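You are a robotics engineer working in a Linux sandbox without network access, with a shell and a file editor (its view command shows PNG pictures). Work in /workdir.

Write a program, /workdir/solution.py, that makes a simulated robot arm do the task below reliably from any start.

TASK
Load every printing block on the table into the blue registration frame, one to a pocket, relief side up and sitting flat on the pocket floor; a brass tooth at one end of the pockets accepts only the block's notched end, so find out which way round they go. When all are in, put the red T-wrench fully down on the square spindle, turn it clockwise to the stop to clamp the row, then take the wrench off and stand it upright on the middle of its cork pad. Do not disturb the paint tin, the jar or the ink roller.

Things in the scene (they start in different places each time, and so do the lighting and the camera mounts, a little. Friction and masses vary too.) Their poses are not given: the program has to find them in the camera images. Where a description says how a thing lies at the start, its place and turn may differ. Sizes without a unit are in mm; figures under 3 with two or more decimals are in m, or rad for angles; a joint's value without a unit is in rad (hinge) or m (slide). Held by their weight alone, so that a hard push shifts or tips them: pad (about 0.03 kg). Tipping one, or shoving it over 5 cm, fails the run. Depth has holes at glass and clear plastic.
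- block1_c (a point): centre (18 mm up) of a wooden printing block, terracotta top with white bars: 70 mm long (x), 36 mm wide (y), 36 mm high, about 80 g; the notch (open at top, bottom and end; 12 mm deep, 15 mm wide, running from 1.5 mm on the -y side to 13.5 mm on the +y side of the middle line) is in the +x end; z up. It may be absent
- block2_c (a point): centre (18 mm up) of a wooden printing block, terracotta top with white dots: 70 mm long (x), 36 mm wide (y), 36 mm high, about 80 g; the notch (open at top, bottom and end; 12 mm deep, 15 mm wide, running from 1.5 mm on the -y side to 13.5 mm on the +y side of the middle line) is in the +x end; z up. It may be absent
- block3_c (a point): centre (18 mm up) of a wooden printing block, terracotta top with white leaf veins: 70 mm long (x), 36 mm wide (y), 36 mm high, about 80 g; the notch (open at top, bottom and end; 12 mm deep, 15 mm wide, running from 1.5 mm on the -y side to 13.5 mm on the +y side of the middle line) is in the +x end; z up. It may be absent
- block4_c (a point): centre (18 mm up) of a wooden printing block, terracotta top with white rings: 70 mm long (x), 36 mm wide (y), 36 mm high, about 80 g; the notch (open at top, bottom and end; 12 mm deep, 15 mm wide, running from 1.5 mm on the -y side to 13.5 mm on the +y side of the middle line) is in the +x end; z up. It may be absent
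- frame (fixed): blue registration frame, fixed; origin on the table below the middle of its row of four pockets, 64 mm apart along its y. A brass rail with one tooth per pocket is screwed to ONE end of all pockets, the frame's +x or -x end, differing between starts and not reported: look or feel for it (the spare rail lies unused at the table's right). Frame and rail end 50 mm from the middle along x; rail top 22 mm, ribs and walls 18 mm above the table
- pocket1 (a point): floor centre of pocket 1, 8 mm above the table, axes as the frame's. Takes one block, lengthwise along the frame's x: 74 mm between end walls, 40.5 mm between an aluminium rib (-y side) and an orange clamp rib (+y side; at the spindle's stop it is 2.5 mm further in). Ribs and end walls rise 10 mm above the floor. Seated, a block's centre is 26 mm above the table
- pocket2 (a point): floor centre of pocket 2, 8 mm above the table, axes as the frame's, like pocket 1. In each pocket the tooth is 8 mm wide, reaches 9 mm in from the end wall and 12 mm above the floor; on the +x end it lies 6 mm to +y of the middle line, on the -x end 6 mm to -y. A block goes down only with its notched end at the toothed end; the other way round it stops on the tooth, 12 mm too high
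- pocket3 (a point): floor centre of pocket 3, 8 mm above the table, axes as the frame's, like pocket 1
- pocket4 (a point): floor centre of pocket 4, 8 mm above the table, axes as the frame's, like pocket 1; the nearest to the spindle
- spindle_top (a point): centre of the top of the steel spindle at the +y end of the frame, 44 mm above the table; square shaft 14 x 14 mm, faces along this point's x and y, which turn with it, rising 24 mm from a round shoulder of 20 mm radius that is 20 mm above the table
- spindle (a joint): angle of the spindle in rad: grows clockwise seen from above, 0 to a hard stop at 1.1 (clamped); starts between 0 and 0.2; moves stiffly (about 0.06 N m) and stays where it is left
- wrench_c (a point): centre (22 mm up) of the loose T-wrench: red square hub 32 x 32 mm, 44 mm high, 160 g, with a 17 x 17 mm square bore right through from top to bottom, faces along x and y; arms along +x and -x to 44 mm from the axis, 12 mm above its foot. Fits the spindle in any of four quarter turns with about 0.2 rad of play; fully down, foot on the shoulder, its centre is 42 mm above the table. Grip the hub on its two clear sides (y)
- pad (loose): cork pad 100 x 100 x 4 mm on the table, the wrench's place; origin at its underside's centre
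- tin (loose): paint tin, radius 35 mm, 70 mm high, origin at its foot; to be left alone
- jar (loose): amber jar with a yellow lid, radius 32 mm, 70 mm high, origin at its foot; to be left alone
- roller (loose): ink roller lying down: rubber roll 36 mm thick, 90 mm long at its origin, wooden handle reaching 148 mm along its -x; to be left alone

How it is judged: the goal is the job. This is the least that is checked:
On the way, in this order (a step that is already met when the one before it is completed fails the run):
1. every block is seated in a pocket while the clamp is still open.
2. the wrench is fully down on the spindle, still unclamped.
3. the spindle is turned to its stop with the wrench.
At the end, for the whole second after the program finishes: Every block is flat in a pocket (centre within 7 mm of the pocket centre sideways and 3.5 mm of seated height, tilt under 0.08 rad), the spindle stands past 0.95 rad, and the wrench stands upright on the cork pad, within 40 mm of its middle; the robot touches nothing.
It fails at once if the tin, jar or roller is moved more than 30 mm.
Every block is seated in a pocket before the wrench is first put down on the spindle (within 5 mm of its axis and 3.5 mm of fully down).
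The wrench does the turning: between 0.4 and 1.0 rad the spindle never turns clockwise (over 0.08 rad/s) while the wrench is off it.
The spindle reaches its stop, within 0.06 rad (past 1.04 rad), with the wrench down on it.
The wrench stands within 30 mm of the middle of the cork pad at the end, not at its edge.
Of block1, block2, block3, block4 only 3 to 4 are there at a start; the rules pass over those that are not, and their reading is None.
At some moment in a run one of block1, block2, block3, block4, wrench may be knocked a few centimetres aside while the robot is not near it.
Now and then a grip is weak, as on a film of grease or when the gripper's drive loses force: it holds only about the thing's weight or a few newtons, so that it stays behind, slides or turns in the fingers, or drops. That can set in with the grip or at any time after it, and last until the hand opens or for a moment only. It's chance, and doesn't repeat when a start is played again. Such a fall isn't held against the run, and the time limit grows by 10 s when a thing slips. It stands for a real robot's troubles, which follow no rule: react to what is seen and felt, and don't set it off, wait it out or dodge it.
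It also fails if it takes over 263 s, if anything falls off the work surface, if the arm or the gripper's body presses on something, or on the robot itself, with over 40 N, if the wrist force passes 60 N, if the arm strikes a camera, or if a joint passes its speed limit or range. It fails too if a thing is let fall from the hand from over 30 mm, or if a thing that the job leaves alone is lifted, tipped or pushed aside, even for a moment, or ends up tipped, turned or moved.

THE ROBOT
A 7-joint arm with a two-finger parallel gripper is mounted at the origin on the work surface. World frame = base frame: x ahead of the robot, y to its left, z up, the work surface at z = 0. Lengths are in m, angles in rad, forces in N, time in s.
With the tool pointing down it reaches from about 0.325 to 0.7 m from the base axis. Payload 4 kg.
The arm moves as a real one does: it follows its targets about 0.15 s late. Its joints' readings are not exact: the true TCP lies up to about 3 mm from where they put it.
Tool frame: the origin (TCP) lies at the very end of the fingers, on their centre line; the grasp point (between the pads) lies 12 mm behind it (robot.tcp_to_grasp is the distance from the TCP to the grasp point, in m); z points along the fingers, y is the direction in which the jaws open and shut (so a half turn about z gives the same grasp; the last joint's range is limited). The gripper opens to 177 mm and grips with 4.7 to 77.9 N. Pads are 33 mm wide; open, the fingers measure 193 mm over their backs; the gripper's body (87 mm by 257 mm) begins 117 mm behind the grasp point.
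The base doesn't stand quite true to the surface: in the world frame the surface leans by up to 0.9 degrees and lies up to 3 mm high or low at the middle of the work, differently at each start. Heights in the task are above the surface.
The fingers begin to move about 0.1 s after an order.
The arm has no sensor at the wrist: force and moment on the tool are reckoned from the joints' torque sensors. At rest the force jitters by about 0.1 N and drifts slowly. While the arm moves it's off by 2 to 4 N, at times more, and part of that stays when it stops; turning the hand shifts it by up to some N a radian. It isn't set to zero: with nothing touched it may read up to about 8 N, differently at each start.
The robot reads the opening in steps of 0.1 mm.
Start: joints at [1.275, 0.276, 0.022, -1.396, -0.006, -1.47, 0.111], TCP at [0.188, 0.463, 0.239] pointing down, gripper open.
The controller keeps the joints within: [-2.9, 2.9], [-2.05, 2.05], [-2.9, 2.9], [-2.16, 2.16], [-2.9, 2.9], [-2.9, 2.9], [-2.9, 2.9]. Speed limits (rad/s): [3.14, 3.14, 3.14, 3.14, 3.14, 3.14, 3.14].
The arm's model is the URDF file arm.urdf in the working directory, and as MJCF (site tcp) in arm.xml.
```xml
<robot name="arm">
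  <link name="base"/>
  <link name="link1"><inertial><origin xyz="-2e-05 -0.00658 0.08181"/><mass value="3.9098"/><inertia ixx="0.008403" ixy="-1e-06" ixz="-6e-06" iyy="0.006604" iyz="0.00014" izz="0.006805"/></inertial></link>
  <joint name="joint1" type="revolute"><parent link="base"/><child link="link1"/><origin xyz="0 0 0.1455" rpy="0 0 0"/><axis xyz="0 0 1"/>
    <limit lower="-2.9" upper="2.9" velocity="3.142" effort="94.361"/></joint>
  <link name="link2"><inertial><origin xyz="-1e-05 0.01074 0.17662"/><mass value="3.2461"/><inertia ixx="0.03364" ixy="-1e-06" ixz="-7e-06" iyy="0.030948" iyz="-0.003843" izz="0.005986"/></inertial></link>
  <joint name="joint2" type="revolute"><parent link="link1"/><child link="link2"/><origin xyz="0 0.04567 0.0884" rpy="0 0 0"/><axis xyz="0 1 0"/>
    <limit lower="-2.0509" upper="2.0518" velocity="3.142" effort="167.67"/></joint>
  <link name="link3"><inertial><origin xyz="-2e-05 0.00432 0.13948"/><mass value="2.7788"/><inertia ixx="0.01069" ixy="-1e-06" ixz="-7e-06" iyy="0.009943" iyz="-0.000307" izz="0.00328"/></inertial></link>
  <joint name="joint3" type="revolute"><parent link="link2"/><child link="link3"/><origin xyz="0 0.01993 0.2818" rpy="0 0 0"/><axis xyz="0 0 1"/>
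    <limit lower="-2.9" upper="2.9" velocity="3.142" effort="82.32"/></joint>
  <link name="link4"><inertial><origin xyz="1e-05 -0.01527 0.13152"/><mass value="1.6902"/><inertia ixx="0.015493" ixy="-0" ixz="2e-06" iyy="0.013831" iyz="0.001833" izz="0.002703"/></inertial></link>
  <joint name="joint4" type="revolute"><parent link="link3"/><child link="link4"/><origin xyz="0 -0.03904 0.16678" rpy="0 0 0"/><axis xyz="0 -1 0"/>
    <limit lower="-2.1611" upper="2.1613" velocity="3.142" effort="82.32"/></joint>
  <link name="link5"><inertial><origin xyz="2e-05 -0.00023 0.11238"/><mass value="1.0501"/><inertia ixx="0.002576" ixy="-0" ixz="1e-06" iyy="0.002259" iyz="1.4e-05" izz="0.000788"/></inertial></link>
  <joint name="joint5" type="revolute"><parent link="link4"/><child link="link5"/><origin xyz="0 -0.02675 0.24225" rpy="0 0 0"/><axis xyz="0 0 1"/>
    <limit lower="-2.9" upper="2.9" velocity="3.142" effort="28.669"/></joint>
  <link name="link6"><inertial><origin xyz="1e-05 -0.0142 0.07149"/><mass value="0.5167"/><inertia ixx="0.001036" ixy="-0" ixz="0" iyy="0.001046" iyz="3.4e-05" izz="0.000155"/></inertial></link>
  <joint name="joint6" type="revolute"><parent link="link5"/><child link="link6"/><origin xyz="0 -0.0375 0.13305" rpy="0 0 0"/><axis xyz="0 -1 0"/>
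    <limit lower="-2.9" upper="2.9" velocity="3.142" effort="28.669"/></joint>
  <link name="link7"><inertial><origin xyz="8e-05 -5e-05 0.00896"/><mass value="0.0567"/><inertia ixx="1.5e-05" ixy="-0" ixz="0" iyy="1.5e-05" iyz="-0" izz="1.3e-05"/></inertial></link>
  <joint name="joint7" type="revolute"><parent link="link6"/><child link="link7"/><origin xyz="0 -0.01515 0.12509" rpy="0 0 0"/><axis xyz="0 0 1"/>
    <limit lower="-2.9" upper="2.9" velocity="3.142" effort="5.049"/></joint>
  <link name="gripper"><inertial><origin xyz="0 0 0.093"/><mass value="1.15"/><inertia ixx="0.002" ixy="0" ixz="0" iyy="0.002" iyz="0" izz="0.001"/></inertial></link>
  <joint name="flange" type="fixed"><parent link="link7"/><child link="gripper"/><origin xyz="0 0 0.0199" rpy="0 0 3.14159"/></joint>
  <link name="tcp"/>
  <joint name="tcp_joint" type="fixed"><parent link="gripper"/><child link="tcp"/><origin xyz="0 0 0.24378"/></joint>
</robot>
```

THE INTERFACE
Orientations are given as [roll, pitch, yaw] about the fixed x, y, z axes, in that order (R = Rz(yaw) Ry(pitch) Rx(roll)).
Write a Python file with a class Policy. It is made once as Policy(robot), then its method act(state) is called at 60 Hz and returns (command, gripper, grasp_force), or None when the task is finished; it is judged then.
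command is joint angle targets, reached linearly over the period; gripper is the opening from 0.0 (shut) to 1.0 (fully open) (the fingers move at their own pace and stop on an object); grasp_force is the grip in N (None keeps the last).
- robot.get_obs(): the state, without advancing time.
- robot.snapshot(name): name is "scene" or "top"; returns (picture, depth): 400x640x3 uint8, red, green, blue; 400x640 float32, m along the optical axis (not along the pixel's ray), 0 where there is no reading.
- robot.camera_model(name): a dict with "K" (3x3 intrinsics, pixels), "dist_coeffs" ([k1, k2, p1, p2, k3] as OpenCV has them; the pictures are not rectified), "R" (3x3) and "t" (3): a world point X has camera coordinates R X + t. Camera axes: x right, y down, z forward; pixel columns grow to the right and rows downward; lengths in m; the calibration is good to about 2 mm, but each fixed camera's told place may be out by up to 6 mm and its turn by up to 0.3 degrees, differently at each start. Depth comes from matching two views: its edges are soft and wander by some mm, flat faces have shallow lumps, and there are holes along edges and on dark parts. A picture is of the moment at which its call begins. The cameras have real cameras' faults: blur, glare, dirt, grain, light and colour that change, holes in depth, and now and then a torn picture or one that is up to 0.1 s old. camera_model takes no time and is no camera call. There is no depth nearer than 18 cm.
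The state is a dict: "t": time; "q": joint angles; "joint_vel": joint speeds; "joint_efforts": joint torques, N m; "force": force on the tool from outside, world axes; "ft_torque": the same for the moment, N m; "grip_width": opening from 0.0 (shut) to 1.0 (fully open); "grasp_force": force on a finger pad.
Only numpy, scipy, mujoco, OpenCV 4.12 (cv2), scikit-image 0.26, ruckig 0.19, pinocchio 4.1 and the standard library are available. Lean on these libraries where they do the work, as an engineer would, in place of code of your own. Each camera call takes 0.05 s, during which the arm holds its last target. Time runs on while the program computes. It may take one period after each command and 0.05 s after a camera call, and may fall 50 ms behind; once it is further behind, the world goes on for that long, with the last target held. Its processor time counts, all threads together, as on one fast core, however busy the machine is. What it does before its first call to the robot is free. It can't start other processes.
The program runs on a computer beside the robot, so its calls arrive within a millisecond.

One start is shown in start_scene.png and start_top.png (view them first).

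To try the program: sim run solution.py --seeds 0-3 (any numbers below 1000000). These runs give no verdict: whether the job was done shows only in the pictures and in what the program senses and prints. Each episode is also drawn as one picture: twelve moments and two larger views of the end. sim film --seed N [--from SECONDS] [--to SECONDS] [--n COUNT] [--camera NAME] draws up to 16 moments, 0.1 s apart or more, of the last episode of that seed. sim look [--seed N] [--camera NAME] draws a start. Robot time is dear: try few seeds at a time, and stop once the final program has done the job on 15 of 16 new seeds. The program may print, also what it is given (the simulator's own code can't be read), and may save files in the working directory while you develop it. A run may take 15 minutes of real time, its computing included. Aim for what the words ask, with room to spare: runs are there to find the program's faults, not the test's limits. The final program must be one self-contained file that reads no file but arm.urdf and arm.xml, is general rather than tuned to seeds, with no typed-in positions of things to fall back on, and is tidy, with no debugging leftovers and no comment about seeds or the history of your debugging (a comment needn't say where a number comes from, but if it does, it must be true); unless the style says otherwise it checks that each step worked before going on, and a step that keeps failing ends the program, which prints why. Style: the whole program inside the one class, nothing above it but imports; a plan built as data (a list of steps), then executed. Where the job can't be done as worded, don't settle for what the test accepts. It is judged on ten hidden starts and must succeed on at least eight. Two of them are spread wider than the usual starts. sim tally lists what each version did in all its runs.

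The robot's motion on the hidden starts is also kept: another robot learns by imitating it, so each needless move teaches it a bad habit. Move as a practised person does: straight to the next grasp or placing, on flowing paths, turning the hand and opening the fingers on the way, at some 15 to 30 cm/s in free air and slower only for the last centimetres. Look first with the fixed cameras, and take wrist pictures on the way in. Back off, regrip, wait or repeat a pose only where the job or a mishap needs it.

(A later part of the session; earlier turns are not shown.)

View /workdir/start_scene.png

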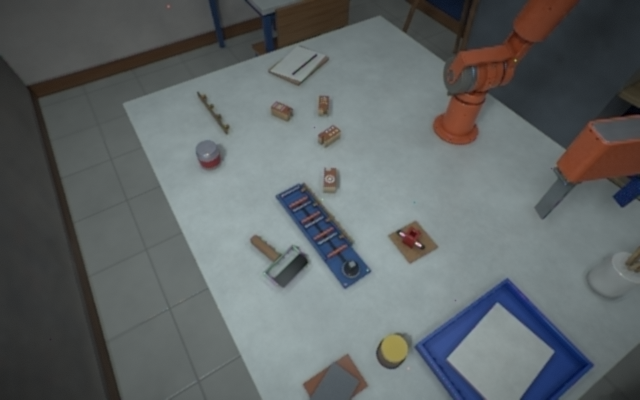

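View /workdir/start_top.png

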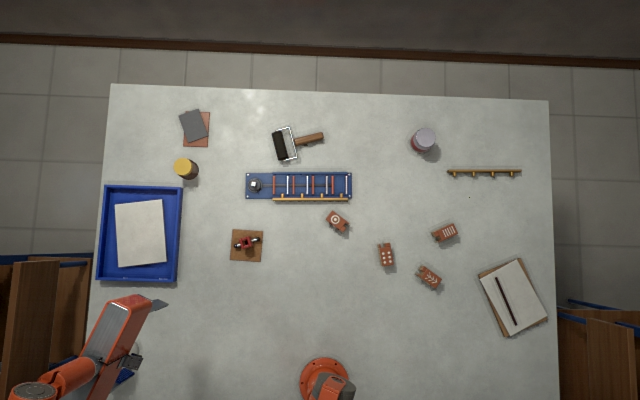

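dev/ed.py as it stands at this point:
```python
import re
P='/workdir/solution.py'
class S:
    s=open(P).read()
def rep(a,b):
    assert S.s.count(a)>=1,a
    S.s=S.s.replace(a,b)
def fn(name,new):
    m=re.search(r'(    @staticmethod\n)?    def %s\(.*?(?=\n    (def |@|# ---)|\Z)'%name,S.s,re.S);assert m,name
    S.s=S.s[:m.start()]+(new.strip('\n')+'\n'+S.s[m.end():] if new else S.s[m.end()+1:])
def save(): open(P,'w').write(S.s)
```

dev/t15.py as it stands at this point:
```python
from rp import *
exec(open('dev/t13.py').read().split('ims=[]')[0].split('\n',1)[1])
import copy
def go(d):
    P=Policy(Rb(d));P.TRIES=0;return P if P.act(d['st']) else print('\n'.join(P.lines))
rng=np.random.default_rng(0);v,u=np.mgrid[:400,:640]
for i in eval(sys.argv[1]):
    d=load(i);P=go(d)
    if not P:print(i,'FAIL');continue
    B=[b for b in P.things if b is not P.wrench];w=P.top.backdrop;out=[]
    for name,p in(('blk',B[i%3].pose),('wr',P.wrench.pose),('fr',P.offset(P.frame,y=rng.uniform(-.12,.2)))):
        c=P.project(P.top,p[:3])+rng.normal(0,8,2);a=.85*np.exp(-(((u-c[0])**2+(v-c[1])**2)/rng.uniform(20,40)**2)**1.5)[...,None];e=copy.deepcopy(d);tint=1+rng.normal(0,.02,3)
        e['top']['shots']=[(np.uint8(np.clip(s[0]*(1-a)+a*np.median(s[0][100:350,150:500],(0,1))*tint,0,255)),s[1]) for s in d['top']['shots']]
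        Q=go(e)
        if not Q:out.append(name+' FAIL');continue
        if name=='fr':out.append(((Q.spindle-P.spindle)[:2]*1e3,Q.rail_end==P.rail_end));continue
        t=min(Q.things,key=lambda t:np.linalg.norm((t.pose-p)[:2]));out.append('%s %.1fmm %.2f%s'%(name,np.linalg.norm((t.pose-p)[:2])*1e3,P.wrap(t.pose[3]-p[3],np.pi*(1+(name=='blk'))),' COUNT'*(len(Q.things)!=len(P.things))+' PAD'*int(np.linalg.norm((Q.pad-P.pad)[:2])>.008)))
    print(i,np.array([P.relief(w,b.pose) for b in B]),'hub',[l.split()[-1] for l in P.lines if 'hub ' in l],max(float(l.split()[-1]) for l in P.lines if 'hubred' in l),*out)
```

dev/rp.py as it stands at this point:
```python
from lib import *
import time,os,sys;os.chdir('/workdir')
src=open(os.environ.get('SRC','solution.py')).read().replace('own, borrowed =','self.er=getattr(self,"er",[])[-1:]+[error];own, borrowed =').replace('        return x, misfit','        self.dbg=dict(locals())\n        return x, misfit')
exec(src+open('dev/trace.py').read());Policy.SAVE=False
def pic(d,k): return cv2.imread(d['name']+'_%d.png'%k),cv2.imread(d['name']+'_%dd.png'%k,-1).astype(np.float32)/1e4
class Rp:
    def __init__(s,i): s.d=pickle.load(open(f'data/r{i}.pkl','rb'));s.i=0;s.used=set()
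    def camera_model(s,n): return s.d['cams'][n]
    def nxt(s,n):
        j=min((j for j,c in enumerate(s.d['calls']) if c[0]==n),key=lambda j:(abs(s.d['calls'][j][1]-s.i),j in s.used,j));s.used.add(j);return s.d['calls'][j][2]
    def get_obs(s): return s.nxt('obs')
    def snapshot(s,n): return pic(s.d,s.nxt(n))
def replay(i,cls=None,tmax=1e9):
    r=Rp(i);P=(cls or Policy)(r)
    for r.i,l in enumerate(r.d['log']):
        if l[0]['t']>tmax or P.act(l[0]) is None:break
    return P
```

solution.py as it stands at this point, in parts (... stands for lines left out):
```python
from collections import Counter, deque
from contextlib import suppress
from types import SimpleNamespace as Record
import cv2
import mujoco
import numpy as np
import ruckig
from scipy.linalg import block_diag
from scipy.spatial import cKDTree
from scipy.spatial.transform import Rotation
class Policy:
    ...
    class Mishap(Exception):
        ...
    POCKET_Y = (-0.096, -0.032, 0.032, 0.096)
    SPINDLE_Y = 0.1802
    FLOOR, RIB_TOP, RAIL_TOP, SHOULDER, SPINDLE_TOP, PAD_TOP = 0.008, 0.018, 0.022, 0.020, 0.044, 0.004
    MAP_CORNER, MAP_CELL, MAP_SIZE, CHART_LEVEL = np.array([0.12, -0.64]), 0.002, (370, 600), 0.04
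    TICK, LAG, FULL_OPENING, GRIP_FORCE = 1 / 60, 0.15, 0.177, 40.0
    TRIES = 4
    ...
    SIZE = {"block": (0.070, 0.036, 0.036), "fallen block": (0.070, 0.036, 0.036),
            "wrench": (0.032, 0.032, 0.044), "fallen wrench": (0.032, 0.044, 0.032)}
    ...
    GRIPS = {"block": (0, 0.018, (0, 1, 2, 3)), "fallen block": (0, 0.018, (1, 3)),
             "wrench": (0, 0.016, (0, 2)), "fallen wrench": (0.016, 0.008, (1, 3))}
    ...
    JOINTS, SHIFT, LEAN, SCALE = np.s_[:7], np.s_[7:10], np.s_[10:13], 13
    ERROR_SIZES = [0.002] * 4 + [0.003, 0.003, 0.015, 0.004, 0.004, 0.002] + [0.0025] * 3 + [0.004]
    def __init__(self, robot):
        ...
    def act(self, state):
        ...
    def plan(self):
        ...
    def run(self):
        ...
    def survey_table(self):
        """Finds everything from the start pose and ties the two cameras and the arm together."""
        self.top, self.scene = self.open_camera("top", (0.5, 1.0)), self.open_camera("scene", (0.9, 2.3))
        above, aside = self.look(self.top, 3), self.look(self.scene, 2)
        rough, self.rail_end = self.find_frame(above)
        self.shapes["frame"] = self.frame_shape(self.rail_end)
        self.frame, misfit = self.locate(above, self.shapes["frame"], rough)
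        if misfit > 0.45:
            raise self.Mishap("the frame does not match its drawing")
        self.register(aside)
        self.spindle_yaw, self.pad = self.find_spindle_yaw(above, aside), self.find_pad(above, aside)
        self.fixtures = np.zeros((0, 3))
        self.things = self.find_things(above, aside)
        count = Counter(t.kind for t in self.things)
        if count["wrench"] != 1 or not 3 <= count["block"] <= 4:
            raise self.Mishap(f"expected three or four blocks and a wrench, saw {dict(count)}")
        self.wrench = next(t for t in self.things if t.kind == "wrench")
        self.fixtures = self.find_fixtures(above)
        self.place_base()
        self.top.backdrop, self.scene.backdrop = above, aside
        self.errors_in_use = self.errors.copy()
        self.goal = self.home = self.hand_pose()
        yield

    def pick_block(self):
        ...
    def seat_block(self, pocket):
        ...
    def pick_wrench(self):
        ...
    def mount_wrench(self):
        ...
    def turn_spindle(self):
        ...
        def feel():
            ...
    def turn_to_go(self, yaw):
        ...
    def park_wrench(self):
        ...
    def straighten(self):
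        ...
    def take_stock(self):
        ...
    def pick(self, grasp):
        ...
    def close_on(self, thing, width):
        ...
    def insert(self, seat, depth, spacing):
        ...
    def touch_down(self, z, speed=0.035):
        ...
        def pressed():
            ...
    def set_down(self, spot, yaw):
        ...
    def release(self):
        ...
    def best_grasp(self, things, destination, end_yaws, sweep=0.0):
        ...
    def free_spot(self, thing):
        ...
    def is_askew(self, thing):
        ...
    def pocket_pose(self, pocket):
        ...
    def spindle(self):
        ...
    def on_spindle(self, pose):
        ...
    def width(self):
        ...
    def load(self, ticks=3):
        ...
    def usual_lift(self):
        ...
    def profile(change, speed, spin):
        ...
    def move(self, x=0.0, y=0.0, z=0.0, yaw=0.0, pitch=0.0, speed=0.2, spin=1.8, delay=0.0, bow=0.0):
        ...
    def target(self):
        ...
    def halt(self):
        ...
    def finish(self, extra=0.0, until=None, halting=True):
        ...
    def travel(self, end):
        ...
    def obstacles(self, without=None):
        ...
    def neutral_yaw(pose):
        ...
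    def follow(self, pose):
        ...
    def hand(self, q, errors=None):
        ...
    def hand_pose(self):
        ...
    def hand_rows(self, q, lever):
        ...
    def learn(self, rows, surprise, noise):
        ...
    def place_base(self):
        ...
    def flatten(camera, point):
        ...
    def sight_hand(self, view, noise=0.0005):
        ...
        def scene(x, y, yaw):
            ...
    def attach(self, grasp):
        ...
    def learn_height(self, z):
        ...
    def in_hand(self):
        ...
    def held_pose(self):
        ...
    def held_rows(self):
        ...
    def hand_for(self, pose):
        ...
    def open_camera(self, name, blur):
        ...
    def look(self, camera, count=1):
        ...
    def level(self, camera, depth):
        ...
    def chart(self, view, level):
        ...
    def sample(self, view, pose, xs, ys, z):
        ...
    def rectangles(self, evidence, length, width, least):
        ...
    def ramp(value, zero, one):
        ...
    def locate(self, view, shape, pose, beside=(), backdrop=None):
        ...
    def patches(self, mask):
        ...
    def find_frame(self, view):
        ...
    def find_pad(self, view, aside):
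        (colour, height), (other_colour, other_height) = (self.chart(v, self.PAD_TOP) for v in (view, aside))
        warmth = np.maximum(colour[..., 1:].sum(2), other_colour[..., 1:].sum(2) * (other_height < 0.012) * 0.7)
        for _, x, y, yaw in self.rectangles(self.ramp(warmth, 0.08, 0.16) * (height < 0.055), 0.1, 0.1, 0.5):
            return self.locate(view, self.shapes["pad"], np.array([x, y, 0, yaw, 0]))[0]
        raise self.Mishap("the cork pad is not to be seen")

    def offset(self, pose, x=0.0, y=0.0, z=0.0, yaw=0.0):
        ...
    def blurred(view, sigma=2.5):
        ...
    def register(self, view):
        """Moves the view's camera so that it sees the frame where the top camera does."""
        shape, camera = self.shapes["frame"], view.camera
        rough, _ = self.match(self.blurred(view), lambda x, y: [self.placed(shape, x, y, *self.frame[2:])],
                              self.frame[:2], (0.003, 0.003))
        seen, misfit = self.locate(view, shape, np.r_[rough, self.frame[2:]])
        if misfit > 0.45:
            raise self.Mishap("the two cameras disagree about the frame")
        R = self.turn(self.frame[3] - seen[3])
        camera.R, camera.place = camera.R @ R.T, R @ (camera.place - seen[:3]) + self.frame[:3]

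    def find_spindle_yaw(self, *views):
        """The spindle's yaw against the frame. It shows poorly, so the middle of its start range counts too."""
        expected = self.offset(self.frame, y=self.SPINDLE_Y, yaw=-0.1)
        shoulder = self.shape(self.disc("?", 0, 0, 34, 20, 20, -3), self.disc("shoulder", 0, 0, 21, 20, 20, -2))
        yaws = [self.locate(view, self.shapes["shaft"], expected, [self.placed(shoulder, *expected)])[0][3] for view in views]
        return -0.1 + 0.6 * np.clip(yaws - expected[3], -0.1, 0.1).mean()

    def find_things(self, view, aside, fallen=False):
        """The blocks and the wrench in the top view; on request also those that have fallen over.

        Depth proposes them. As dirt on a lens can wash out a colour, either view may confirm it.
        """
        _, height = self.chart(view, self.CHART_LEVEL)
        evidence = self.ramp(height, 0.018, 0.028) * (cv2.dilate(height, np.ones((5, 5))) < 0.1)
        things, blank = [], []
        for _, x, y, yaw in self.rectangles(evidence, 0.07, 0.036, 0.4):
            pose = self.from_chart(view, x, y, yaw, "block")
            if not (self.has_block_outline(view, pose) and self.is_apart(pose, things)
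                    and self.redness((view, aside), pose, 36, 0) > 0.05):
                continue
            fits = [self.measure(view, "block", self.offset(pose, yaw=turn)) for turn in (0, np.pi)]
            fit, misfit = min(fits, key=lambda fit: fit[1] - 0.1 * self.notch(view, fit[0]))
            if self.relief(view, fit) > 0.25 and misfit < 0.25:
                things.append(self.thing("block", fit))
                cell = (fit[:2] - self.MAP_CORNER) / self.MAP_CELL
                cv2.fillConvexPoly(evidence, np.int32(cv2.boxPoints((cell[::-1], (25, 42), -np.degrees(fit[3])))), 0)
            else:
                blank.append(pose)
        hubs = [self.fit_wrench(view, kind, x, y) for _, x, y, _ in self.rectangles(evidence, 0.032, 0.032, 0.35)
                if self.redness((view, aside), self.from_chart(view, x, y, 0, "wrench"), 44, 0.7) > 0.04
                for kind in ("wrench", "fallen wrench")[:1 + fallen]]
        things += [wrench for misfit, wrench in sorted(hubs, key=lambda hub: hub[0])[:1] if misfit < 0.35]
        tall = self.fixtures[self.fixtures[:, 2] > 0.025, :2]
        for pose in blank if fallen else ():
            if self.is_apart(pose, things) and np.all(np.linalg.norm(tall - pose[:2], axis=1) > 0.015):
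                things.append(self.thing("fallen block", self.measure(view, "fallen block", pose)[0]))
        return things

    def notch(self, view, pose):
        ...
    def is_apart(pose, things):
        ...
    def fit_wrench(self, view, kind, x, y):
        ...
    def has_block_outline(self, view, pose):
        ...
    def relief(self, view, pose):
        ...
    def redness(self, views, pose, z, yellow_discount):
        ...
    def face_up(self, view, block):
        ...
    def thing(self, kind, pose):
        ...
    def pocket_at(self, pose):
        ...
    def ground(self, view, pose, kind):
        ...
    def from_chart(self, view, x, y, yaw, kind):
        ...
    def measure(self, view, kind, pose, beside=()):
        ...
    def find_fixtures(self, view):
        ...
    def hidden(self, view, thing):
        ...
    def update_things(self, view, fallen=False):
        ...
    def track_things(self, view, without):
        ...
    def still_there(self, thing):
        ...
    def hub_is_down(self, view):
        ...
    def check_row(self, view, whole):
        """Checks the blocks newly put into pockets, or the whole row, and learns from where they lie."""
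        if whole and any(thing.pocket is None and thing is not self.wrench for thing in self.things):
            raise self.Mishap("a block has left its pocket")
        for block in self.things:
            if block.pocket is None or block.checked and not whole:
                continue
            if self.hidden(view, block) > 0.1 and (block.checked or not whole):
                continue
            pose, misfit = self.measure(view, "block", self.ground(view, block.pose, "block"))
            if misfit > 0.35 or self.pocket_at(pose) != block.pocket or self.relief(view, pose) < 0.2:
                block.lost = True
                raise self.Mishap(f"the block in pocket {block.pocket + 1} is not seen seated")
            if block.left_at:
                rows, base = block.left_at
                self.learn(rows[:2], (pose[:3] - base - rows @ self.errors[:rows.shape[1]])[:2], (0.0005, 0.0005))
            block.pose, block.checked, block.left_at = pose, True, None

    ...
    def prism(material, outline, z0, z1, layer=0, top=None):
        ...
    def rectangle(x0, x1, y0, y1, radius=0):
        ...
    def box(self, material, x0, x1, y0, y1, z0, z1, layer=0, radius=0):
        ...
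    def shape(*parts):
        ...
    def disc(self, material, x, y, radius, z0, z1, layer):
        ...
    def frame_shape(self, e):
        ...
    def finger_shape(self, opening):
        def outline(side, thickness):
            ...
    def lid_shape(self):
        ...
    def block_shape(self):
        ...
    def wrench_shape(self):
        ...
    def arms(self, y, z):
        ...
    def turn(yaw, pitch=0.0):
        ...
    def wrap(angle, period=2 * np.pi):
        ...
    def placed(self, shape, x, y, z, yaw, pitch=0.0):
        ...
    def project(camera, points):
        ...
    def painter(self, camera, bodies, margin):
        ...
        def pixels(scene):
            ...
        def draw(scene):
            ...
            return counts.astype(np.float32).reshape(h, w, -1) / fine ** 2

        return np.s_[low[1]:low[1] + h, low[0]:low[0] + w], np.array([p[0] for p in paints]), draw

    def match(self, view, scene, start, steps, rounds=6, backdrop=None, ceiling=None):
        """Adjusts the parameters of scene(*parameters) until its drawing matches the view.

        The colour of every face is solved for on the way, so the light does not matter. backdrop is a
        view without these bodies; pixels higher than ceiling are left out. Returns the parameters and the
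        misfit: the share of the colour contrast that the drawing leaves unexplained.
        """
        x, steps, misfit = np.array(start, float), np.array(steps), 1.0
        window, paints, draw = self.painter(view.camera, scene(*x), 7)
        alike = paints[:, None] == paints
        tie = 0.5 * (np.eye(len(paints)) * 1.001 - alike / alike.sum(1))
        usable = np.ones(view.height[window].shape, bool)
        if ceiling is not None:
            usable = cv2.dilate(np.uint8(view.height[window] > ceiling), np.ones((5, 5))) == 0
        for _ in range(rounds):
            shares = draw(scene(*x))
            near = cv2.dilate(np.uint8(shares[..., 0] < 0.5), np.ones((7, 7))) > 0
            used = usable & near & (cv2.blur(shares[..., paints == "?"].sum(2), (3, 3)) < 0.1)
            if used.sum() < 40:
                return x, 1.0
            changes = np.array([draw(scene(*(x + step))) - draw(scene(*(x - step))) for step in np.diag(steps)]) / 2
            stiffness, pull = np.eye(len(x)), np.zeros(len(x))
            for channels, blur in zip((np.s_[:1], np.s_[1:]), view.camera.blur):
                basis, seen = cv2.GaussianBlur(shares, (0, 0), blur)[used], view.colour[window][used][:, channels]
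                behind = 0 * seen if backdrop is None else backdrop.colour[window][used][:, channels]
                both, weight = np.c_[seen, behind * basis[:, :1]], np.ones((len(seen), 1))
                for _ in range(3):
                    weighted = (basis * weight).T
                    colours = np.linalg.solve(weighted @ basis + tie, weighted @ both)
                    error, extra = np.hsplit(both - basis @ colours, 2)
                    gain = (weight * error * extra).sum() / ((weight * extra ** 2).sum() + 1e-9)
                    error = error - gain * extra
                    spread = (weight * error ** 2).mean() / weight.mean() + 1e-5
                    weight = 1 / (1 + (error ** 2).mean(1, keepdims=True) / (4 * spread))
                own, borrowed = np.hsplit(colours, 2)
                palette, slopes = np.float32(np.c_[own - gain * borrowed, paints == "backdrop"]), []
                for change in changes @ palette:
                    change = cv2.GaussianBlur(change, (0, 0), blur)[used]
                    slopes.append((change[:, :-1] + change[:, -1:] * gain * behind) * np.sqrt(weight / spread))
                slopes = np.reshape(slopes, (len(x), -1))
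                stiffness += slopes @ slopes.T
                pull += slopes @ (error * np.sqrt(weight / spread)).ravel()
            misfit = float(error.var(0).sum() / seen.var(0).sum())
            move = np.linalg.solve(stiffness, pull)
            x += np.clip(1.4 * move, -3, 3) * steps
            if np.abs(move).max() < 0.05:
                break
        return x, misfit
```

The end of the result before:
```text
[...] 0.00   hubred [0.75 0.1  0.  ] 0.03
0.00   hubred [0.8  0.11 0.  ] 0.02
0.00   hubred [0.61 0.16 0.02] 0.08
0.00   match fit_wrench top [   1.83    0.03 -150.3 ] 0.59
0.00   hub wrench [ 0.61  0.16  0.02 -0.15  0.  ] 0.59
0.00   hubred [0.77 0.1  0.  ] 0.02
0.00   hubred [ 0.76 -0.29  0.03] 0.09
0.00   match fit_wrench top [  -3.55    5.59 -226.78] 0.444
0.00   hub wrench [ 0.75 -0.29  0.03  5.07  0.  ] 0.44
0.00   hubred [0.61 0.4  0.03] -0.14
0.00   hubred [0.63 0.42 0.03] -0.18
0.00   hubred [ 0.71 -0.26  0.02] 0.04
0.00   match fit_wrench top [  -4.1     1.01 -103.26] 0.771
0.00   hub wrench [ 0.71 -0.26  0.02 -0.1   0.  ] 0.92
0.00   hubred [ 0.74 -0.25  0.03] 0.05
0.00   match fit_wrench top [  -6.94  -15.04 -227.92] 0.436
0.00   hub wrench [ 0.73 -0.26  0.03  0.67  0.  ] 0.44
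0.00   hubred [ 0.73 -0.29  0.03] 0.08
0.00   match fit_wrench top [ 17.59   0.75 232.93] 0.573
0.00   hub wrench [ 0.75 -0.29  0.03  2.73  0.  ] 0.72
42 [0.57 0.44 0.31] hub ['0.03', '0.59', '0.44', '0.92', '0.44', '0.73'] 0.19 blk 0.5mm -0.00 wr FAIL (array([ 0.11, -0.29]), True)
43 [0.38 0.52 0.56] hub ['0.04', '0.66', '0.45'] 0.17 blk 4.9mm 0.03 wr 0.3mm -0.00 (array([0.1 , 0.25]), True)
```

```bash
cd /workdir/dev; python3 - <<'E'
from ed import *
rep('''        for _ in range(rounds):
            shares = draw(scene(*x))
''','''        v, u = np.mgrid[-1:1:usable.shape[0] * 1j, -1:1:usable.shape[1] * 1j]
        trends, haze = np.float32(np.dstack([u, v, u * u, v * v])), np.zeros(4, np.float32)
        for _ in range(rounds):
            shares, contrast = draw(scene(*x)), np.exp(trends @ haze)[..., None]
''')
rep('''                basis, seen = cv2.GaussianBlur(shares, (0, 0), blur)[used], view.colour[window][used][:, channels]
''','''                basis = cv2.GaussianBlur(shares, (0, 0), blur)[used] * contrast[used]
                seen = (view.colour[window][used] - np.float32([1, 0, 0]))[:, channels]
''')
rep("cv2.GaussianBlur(change, (0, 0), blur)[used]","cv2.GaussianBlur(change, (0, 0), blur)[used] * contrast[used]")
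rep('''            move = np.linalg.solve(stiffness, pull)
''','''            if backdrop is None:
                drawn, terms = seen - error, trends[used]
                haze += np.clip(np.linalg.solve((terms * (drawn ** 2).sum(1, keepdims=True)).T @ terms + 30 * spread * np.eye(4),
                                                terms.T @ (drawn * error).sum(1) - 30 * spread * haze), -1, 1)
            move = np.linalg.solve(stiffness, pull)
''')
rep('''        The colour of every face is solved for on the way, so the light does not matter. backdrop is a
        view without these bodies; pixels higher than ceiling are left out. Returns the parameters and the
        misfit: the share of the colour contrast that the drawing leaves unexplained.''','''        The colour of every face and any haze on the lens are solved for on the way, so the light does not
        matter. backdrop is a view without these bodies; pixels higher than ceiling are left out. Returns the
        parameters and the misfit: the share of the colour contrast that the drawing leaves unexplained.''')
rep("< 0.1)\n        things, blank","< 0.1) * self.open_table\n        things, blank")
rep('''        self.fixtures = np.zeros((0, 3))
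''','''        self.fixtures = np.zeros((0, 3))
        self.open_table = cv2.dilate(cv2.medianBlur(self.chart(above, self.CHART_LEVEL)[1], 5), np.ones((11, 11))) < 0.06
''')
rep("> 0.25 and misfit < 0.25","> 0.2 and misfit < 0.33");rep("self.relief(view, pose) < 0.2","self.relief(view, pose) < 0.12")
rep("fit[1] - 0.1 * self.notch","fit[1] - 0.2 * self.notch")
rep("self.ramp(warmth, 0.08, 0.16)","self.ramp(warmth, 0.06, 0.13)");rep("0.1, 0.1, 0.5)","0.1, 0.1, 0.4)")
rep('''        if misfit > 0.45:
            raise self.Mishap("the frame does''','''        if misfit > 0.6:
            raise self.Mishap("the frame does''')
save()
E
sed -i "s/else print('\\\\n'.join(P.lines))/else None/" t15.py; grep relief ../data/r12.txt | sed -n 17,30p
for k in 0 1 2 3; do OMP_NUM_THREADS=1 python3 t15.py "range($k*11,$k*11+11)" > o$k.txt 2>&1 & done; wait; cat o?.txt
OMP_NUM_THREADS=1 python3 - <<'E'
from rp import *
P=replay(12,tmax=1.5);d=P.robot.r.d
for T in(16.18,56.98,30.4):
    P.robot.r.i=min(range(len(d['log'])),key=lambda i:abs(d['log'][i][0]['t']-T));P.lines=[];F=P.find_things(P.look(P.top,2),P.look(P.scene),True);print(T,[(t.kind,t.pose) for t in F]);print('\n'.join(l for l in P.lines if 'relief' in l or 'hub ' in l or 'find_things' in l))
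E
```

```text
16.18   relief [0.61 0.17 0.01 0.07 0.  ] 0.02
16.18   relief [0.61 0.17 0.01 3.23 0.  ] 0.25
16.18   relief [0.61 0.17 0.01 3.23 0.  ] 0.25
16.18   relief [ 0.37 -0.29  0.    1.43  0.  ] 0.16
16.18   relief [ 0.37 -0.29  0.    4.57  0.  ] 0.01
16.18   relief [ 0.37 -0.29  0.    1.43  0.  ] 0.16
16.18   relief [ 0.62  0.12  0.02 -0.07  0.  ] 0.03
16.18   relief [0.62 0.12 0.02 3.08 0.  ] 0.04
16.18   relief [0.62 0.12 0.02 3.08 0.  ] 0.04
21.31   relief [ 0.37 -0.29  0.    1.43  0.  ] 0.16
21.31   relief [ 0.37 -0.29  0.    4.57  0.  ] 0.01
21.31   relief [ 0.37 -0.29  0.    1.43  0.  ] 0.16
30.40   relief [0.61 0.17 0.01 0.06 0.  ] 0.02
30.40   relief [0.61 0.17 0.01 3.21 0.  ] 0.26
0 [0.4  0.67 0.57 0.6 ] hub ['0.06', '0.45'] 0.21 blk 3.7mm 0.00 wr 0.3mm -0.01 (array([-0.39, -0.02]), True)
1 [0.63 0.5  0.55 0.32] hub ['0.03', '0.49', '0.37'] 0.12 blk 0.8mm -0.00 wr 0.2mm -0.01 (array([ 0.29, -0.07]), True)
2 [0.37 0.59 0.62] hub ['0.05'] 0.22 blk 0.7mm -0.01 wr 0.1mm -0.00 (array([-0.06, -0.07]), True)
0.0 s, survey_table: expected three or four blocks and a wrench, saw {'block': 5, 'wrench': 1}
Giving up: survey_table keeps failing.
3 FAIL
4 [0.59 0.54 0.71 0.72] hub ['0.02', '0.22', '0.51'] 0.19 blk 2.4mm -0.02 wr 0.2mm 0.01 (array([0.36, 0.03]), True)
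5 [0.46 0.47 0.53] hub ['0.07', '0.49'] 0.16 blk 0.1mm 0.00 wr 1.9mm -0.04 (array([-0.16,  0.24]), True)
6 [0.31 0.46 0.59 0.56] hub ['0.03', '0.5'] 0.18 blk 1.1mm 0.01 wr 0.2mm 0.00 (array([-0.27, -0.03]), True)
7 [0.6  0.53 0.64 0.36] hub ['0.03', '0.28'] 0.2 blk 0.4mm 0.02 wr 0.2mm -0.00 (array([ 0.75, -0.05]), True)
8 [0.63 0.37 0.54 0.5 ] hub ['0.03', '0.42'] 0.2 blk 1.2mm 0.02 wr 0.2mm -0.00 (array([-0.14,  0.03]), True)
9 [0.75 0.84 0.56] hub ['0.05', '0.37'] 0.2 blk 0.3mm -0.00 wr 1.8mm -0.03 (array([-0.19,  0.15]), True)
10 [0.38 0.48 0.59 0.54] hub ['0.04', '0.51'] 0.17 blk 0.3mm 0.01 wr 0.7mm -0.01 (array([0.46, 0.03]), True)
11 [0.88 0.99 0.98] hub ['0.04', '0.44', '0.55'] 0.17 blk 0.8mm -0.01 wr 0.3mm 0.01 (array([-0.08,  0.05]), True)
12 [0.56 0.32 0.5 ] hub ['0.03', '0.19'] 0.23 blk 0.3mm -0.00 wr 0.4mm -0.00 (array([ 0.07, -0.08]), True)
13 [0.56 0.46 0.33 0.58] hub ['0.06'] 0.18 blk 0.3mm 0.00 wr 0.4mm 0.01 (array([ 0.08, -0.03]), True)
0.0 s, survey_table: the two cameras disagree about the frame
Giving up: survey_table keeps failing.
14 [0.56 0.68 0.49 0.58] hub ['0.03', '0.47'] 0.16 blk 1.3mm 0.02 wr 0.2mm -0.00 fr FAIL
15 [0.62 0.38 0.47] hub ['0.03', '0.19'] 0.18 blk 0.2mm 0.00 wr 0.4mm 0.00 (array([-0.35, -0.03]), True)
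16 [0.54 0.47 0.36] hub ['0.04', '0.2', '0.37'] 0.19 blk 1.5mm 0.01 wr 0.8mm -0.03 (array([ 0.12, -0.01]), True)
17 [0.6  0.37 0.54 0.61] hub ['0.03', '0.54'] 0.14 blk 1.9mm -0.02 wr 0.5mm 0.00 (array([-0.07,  0.07]), True)
18 [0.66 0.88 0.73 0.97] hub ['0.03', '0.61'] 0.2 blk 2.6mm 0.00 wr 0.2mm -0.00 (array([-0.04,  0.05]), True)
19 [0.58 0.51 0.68 0.77] hub ['0.03', '0.4'] 0.17 blk 0.2mm -0.00 wr 0.4mm -0.00 (array([0.17, 0.36]), True)
20 [0.43 0.64 0.31 0.54] hub ['0.04', '0.5'] 0.23 blk 0.8mm -0.01 wr 0.4mm -0.00 (array([ 0.3 , -0.09]), True)
21 [0.59 0.47 0.67] hub ['0.02', '0.35'] 0.19 blk 0.5mm 0.02 wr 0.1mm -0.00 (array([-0.22,  0.23]), True)
22 [0.71 0.55 0.6  0.38] hub ['0.03', '0.31'] 0.22 blk 0.3mm 0.01 wr 0.3mm 0.00 (array([-0.33, -0.07]), True)
0.0 s, survey_table: expected three or four blocks and a wrench, saw {'block': 5, 'wrench': 1}
Giving up: survey_table keeps failing.
23 FAIL
24 [0.75 0.69 0.61] hub ['0.03', '0.32'] 0.21 blk 0.1mm -0.00 wr 0.1mm -0.01 (array([ 0.03, -0.11]), True)
25 [0.66 0.59 0.41] hub ['0.02', '0.39'] 0.16 blk 0.6mm 0.00 wr 0.3mm -0.00 (array([0.09, 0.02]), True)
26 [0.55 0.64 0.56] hub ['0.05'] 0.15 blk 1.2mm 0.00 wr 0.1mm -0.00 (array([-0.27,  0.09]), True)
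27 [0.45 0.4  0.62] hub ['0.02', '0.21'] 0.2 blk 0.5mm 0.00 wr 0.2mm -0.00 (array([ 0.18, -0.13]), True)
28 [0.46 0.6  0.3 ] hub ['0.03', '0.5'] 0.18 blk 1.4mm 0.02 wr 0.4mm -0.01 (array([ 0.14, -0.03]), True)
29 [0.45 0.59 0.67 0.66] hub ['0.02', '0.37'] 0.18 blk 0.3mm -0.02 wr 0.1mm 0.01 (array([0.26, 0.08]), True)
0.0 s, survey_table: expected three or four blocks and a wrench, saw {'block': 2, 'wrench': 1}
Giving up: survey_table keeps failing.
30 [0.4  0.58 0.52] hub ['0.03', '0.31', '0.3'] 0.19 blk FAIL wr 0.1mm -0.00 (array([0.12, 0.11]), True)
31 [0.61 0.58 0.48] hub ['0.03', '0.48'] 0.22 blk 0.3mm -0.00 wr 0.4mm 0.02 (array([0.32, 0.1 ]), True)
32 [0.56 0.35 0.66] hub ['0.02', '0.31'] 0.16 blk 1.3mm 0.01 wr 0.6mm 0.01 (array([0.48, 0.05]), True)
33 [0.58 0.67 0.4  0.5 ] hub ['0.02', '0.9', '0.51'] 0.23 blk 0.6mm 0.00 wr 0.2mm -0.00 (array([-0.3 , -0.09]), True)
34 [0.54 0.65 0.49] hub ['0.03', '0.34'] 0.2 blk 0.2mm 0.00 wr 0.3mm 0.01 (array([-0.21, -0.08]), True)
35 [0.41 0.49 0.6 ] hub ['0.02', '0.37'] 0.15 blk 0.2mm 0.00 wr 0.4mm -0.01 (array([-0.37, -0.07]), True)
36 [0.59 0.68 0.53] hub ['0.03', '0.39'] 0.21 blk 4.8mm -0.00 wr 0.2mm 0.00 (array([ 0.26, -0.24]), True)
0.0 s, survey_table: expected three or four blocks and a wrench, saw {'block': 5, 'wrench': 1}
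Giving up: survey_table keeps failing.
37 FAIL
38 [0.65 0.45 0.6  0.72] hub ['0.03', '0.4'] 0.16 blk 0.4mm 0.00 wr 1.0mm 0.02 (array([-0.29,  0.19]), True)
39 [0.59 0.62 0.39 0.6 ] hub ['0.03', '0.44'] 0.21 blk 133.4mm 2.07 COUNT wr 0.4mm -0.01 (array([ 0.33, -0.04]), True)
40 [0.55 0.66 0.6  0.34] hub ['0.05', '0.49'] 0.17 blk 0.1mm -0.00 wr 0.2mm -0.00 (array([-0.06,  0.22]), True)
41 [0.44 0.52 0.5 ] hub ['0.03', '0.59'] 0.22 blk 0.5mm 0.01 wr 0.1mm -0.00 (array([-0.02,  0.02]), True)
42 [0.57 0.44 0.33] hub ['0.03', '0.51'] 0.19 blk 0.5mm -0.00 wr 0.3mm 0.01 (array([-0.08, -0.21]), True)
43 [0.37 0.52 0.56] hub ['0.03', '0.49'] 0.17 blk 0.7mm 0.00 wr 0.7mm -0.02 (array([ 0.52, -0.1 ]), True)
16.18 [('block', array([0.61, 0.17, 0.01, 3.23, 0.  ])), ('block', array([ 0.37, -0.29,  0.  ,  1.43,  0.  ])), ('block', array([0.62, 0.12, 0.02, 3.08, 0.  ])), ('wrench', array([0.59, 0.31, 0.02, 4.03, 0.  ]))]
1.49   match find_things top [  2.95   2.19 -58.18] 0.176
1.49   match find_things top [  1.08   0.64 -45.07] 0.067
1.49   relief [0.61 0.17 0.01 3.23 0.  ] 0.33
1.49   match find_things top [-2.59  0.55  3.08] 0.031
1.49   match find_things top [-3.73  0.85 -1.4 ] 0.245
1.49   relief [ 0.37 -0.29  0.    1.43  0.  ] 0.52
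1.49   match find_things top [ 10.31   0.31 -66.25] 0.245
1.49   match find_things top [  9.03   0.05 -59.19] 0.217
1.49   relief [0.62 0.12 0.02 3.08 0.  ] 0.31
1.49   hub wrench [0.59 0.31 0.02 4.03 0.  ] 0.04
1.49   hub fallen wrench [0.59 0.31 0.02 1.46 0.  ] 0.18
56.98 [('block', array([0.62, 0.11, 0.01, 3.22, 0.  ])), ('block', array([0.61, 0.17, 0.01, 3.22, 0.  ])), ('block', array([0.62, 0.05, 0.01, 3.23, 0.  ])), ('fallen wrench', array([0.51, 0.32, 0.  , 1.35, 0.  ]))]
1.49   match find_things top [ 1.56 -0.29 80.19] 0.234
1.49   match find_things top [ 0.16 -0.88 78.77] 0.057
1.49   relief [0.62 0.11 0.01 3.22 0.  ] 0.61
1.49   match find_things top [  4.89   2.13 -61.13] 0.163
1.49   match find_things top [  3.06   0.88 -50.38] 0.05
1.49   relief [0.61 0.17 0.01 3.22 0.  ] 0.34
1.49   match find_things top [-1.69 -0.03 82.9 ] 0.273
1.49   match find_things top [-2.84 -0.37 91.63] 0.037
1.49   relief [0.62 0.05 0.01 3.23 0.  ] 0.54
1.49   hub wrench [0.51 0.32 0.   1.15 0.  ] 0.26
1.49   hub fallen wrench [0.51 0.32 0.   1.35 0.  ] 0.01
1.49   hub wrench [0.59 0.31 0.02 4.07 0.  ] 0.04
1.49   hub fallen wrench [ 0.59  0.31  0.02 -0.04  0.  ] 0.22
30.4 [('block', array([0.61, 0.17, 0.01, 3.21, 0.  ])), ('block', array([0.47, 0.09, 0.  , 3.45, 0.  ])), ('block', array([ 0.37, -0.29,  0.  ,  1.43,  0.  ])), ('wrench', array([0.35, 0.35, 0.  , 4.23, 0.  ]))]
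1.49   match find_things top [  4.95   2.58 -72.89] 0.159
1.49   match find_things top [  3.28   1.21 -57.59] 0.041
1.49   relief [0.61 0.17 0.01 3.21 0.  ] 0.3
1.49   match find_things top [-1.98  0.58 47.87] 0.197
1.49   match find_things top [-2.66  0.41 53.03] 0.013
1.49   relief [0.47 0.09 0.   3.45 0.  ] 0.52
1.49   match find_things top [ -2.54   0.48 131.15] 0.033
1.49   match find_things top [ -3.87   0.8  123.56] 0.237
1.49   relief [ 0.37 -0.29  0.    1.43  0.  ] 0.5
1.49   hub wrench [0.35 0.35 0.   4.23 0.  ] 0.03
1.49   hub fallen wrench [0.35 0.35 0.   4.5  0.  ] 0.26
1.49   hub wrench [0.59 0.31 0.02 4.14 0.  ] 0.04
1.49   hub fallen wrench [ 0.59  0.31  0.02 -0.06  0.  ] 0.21
```

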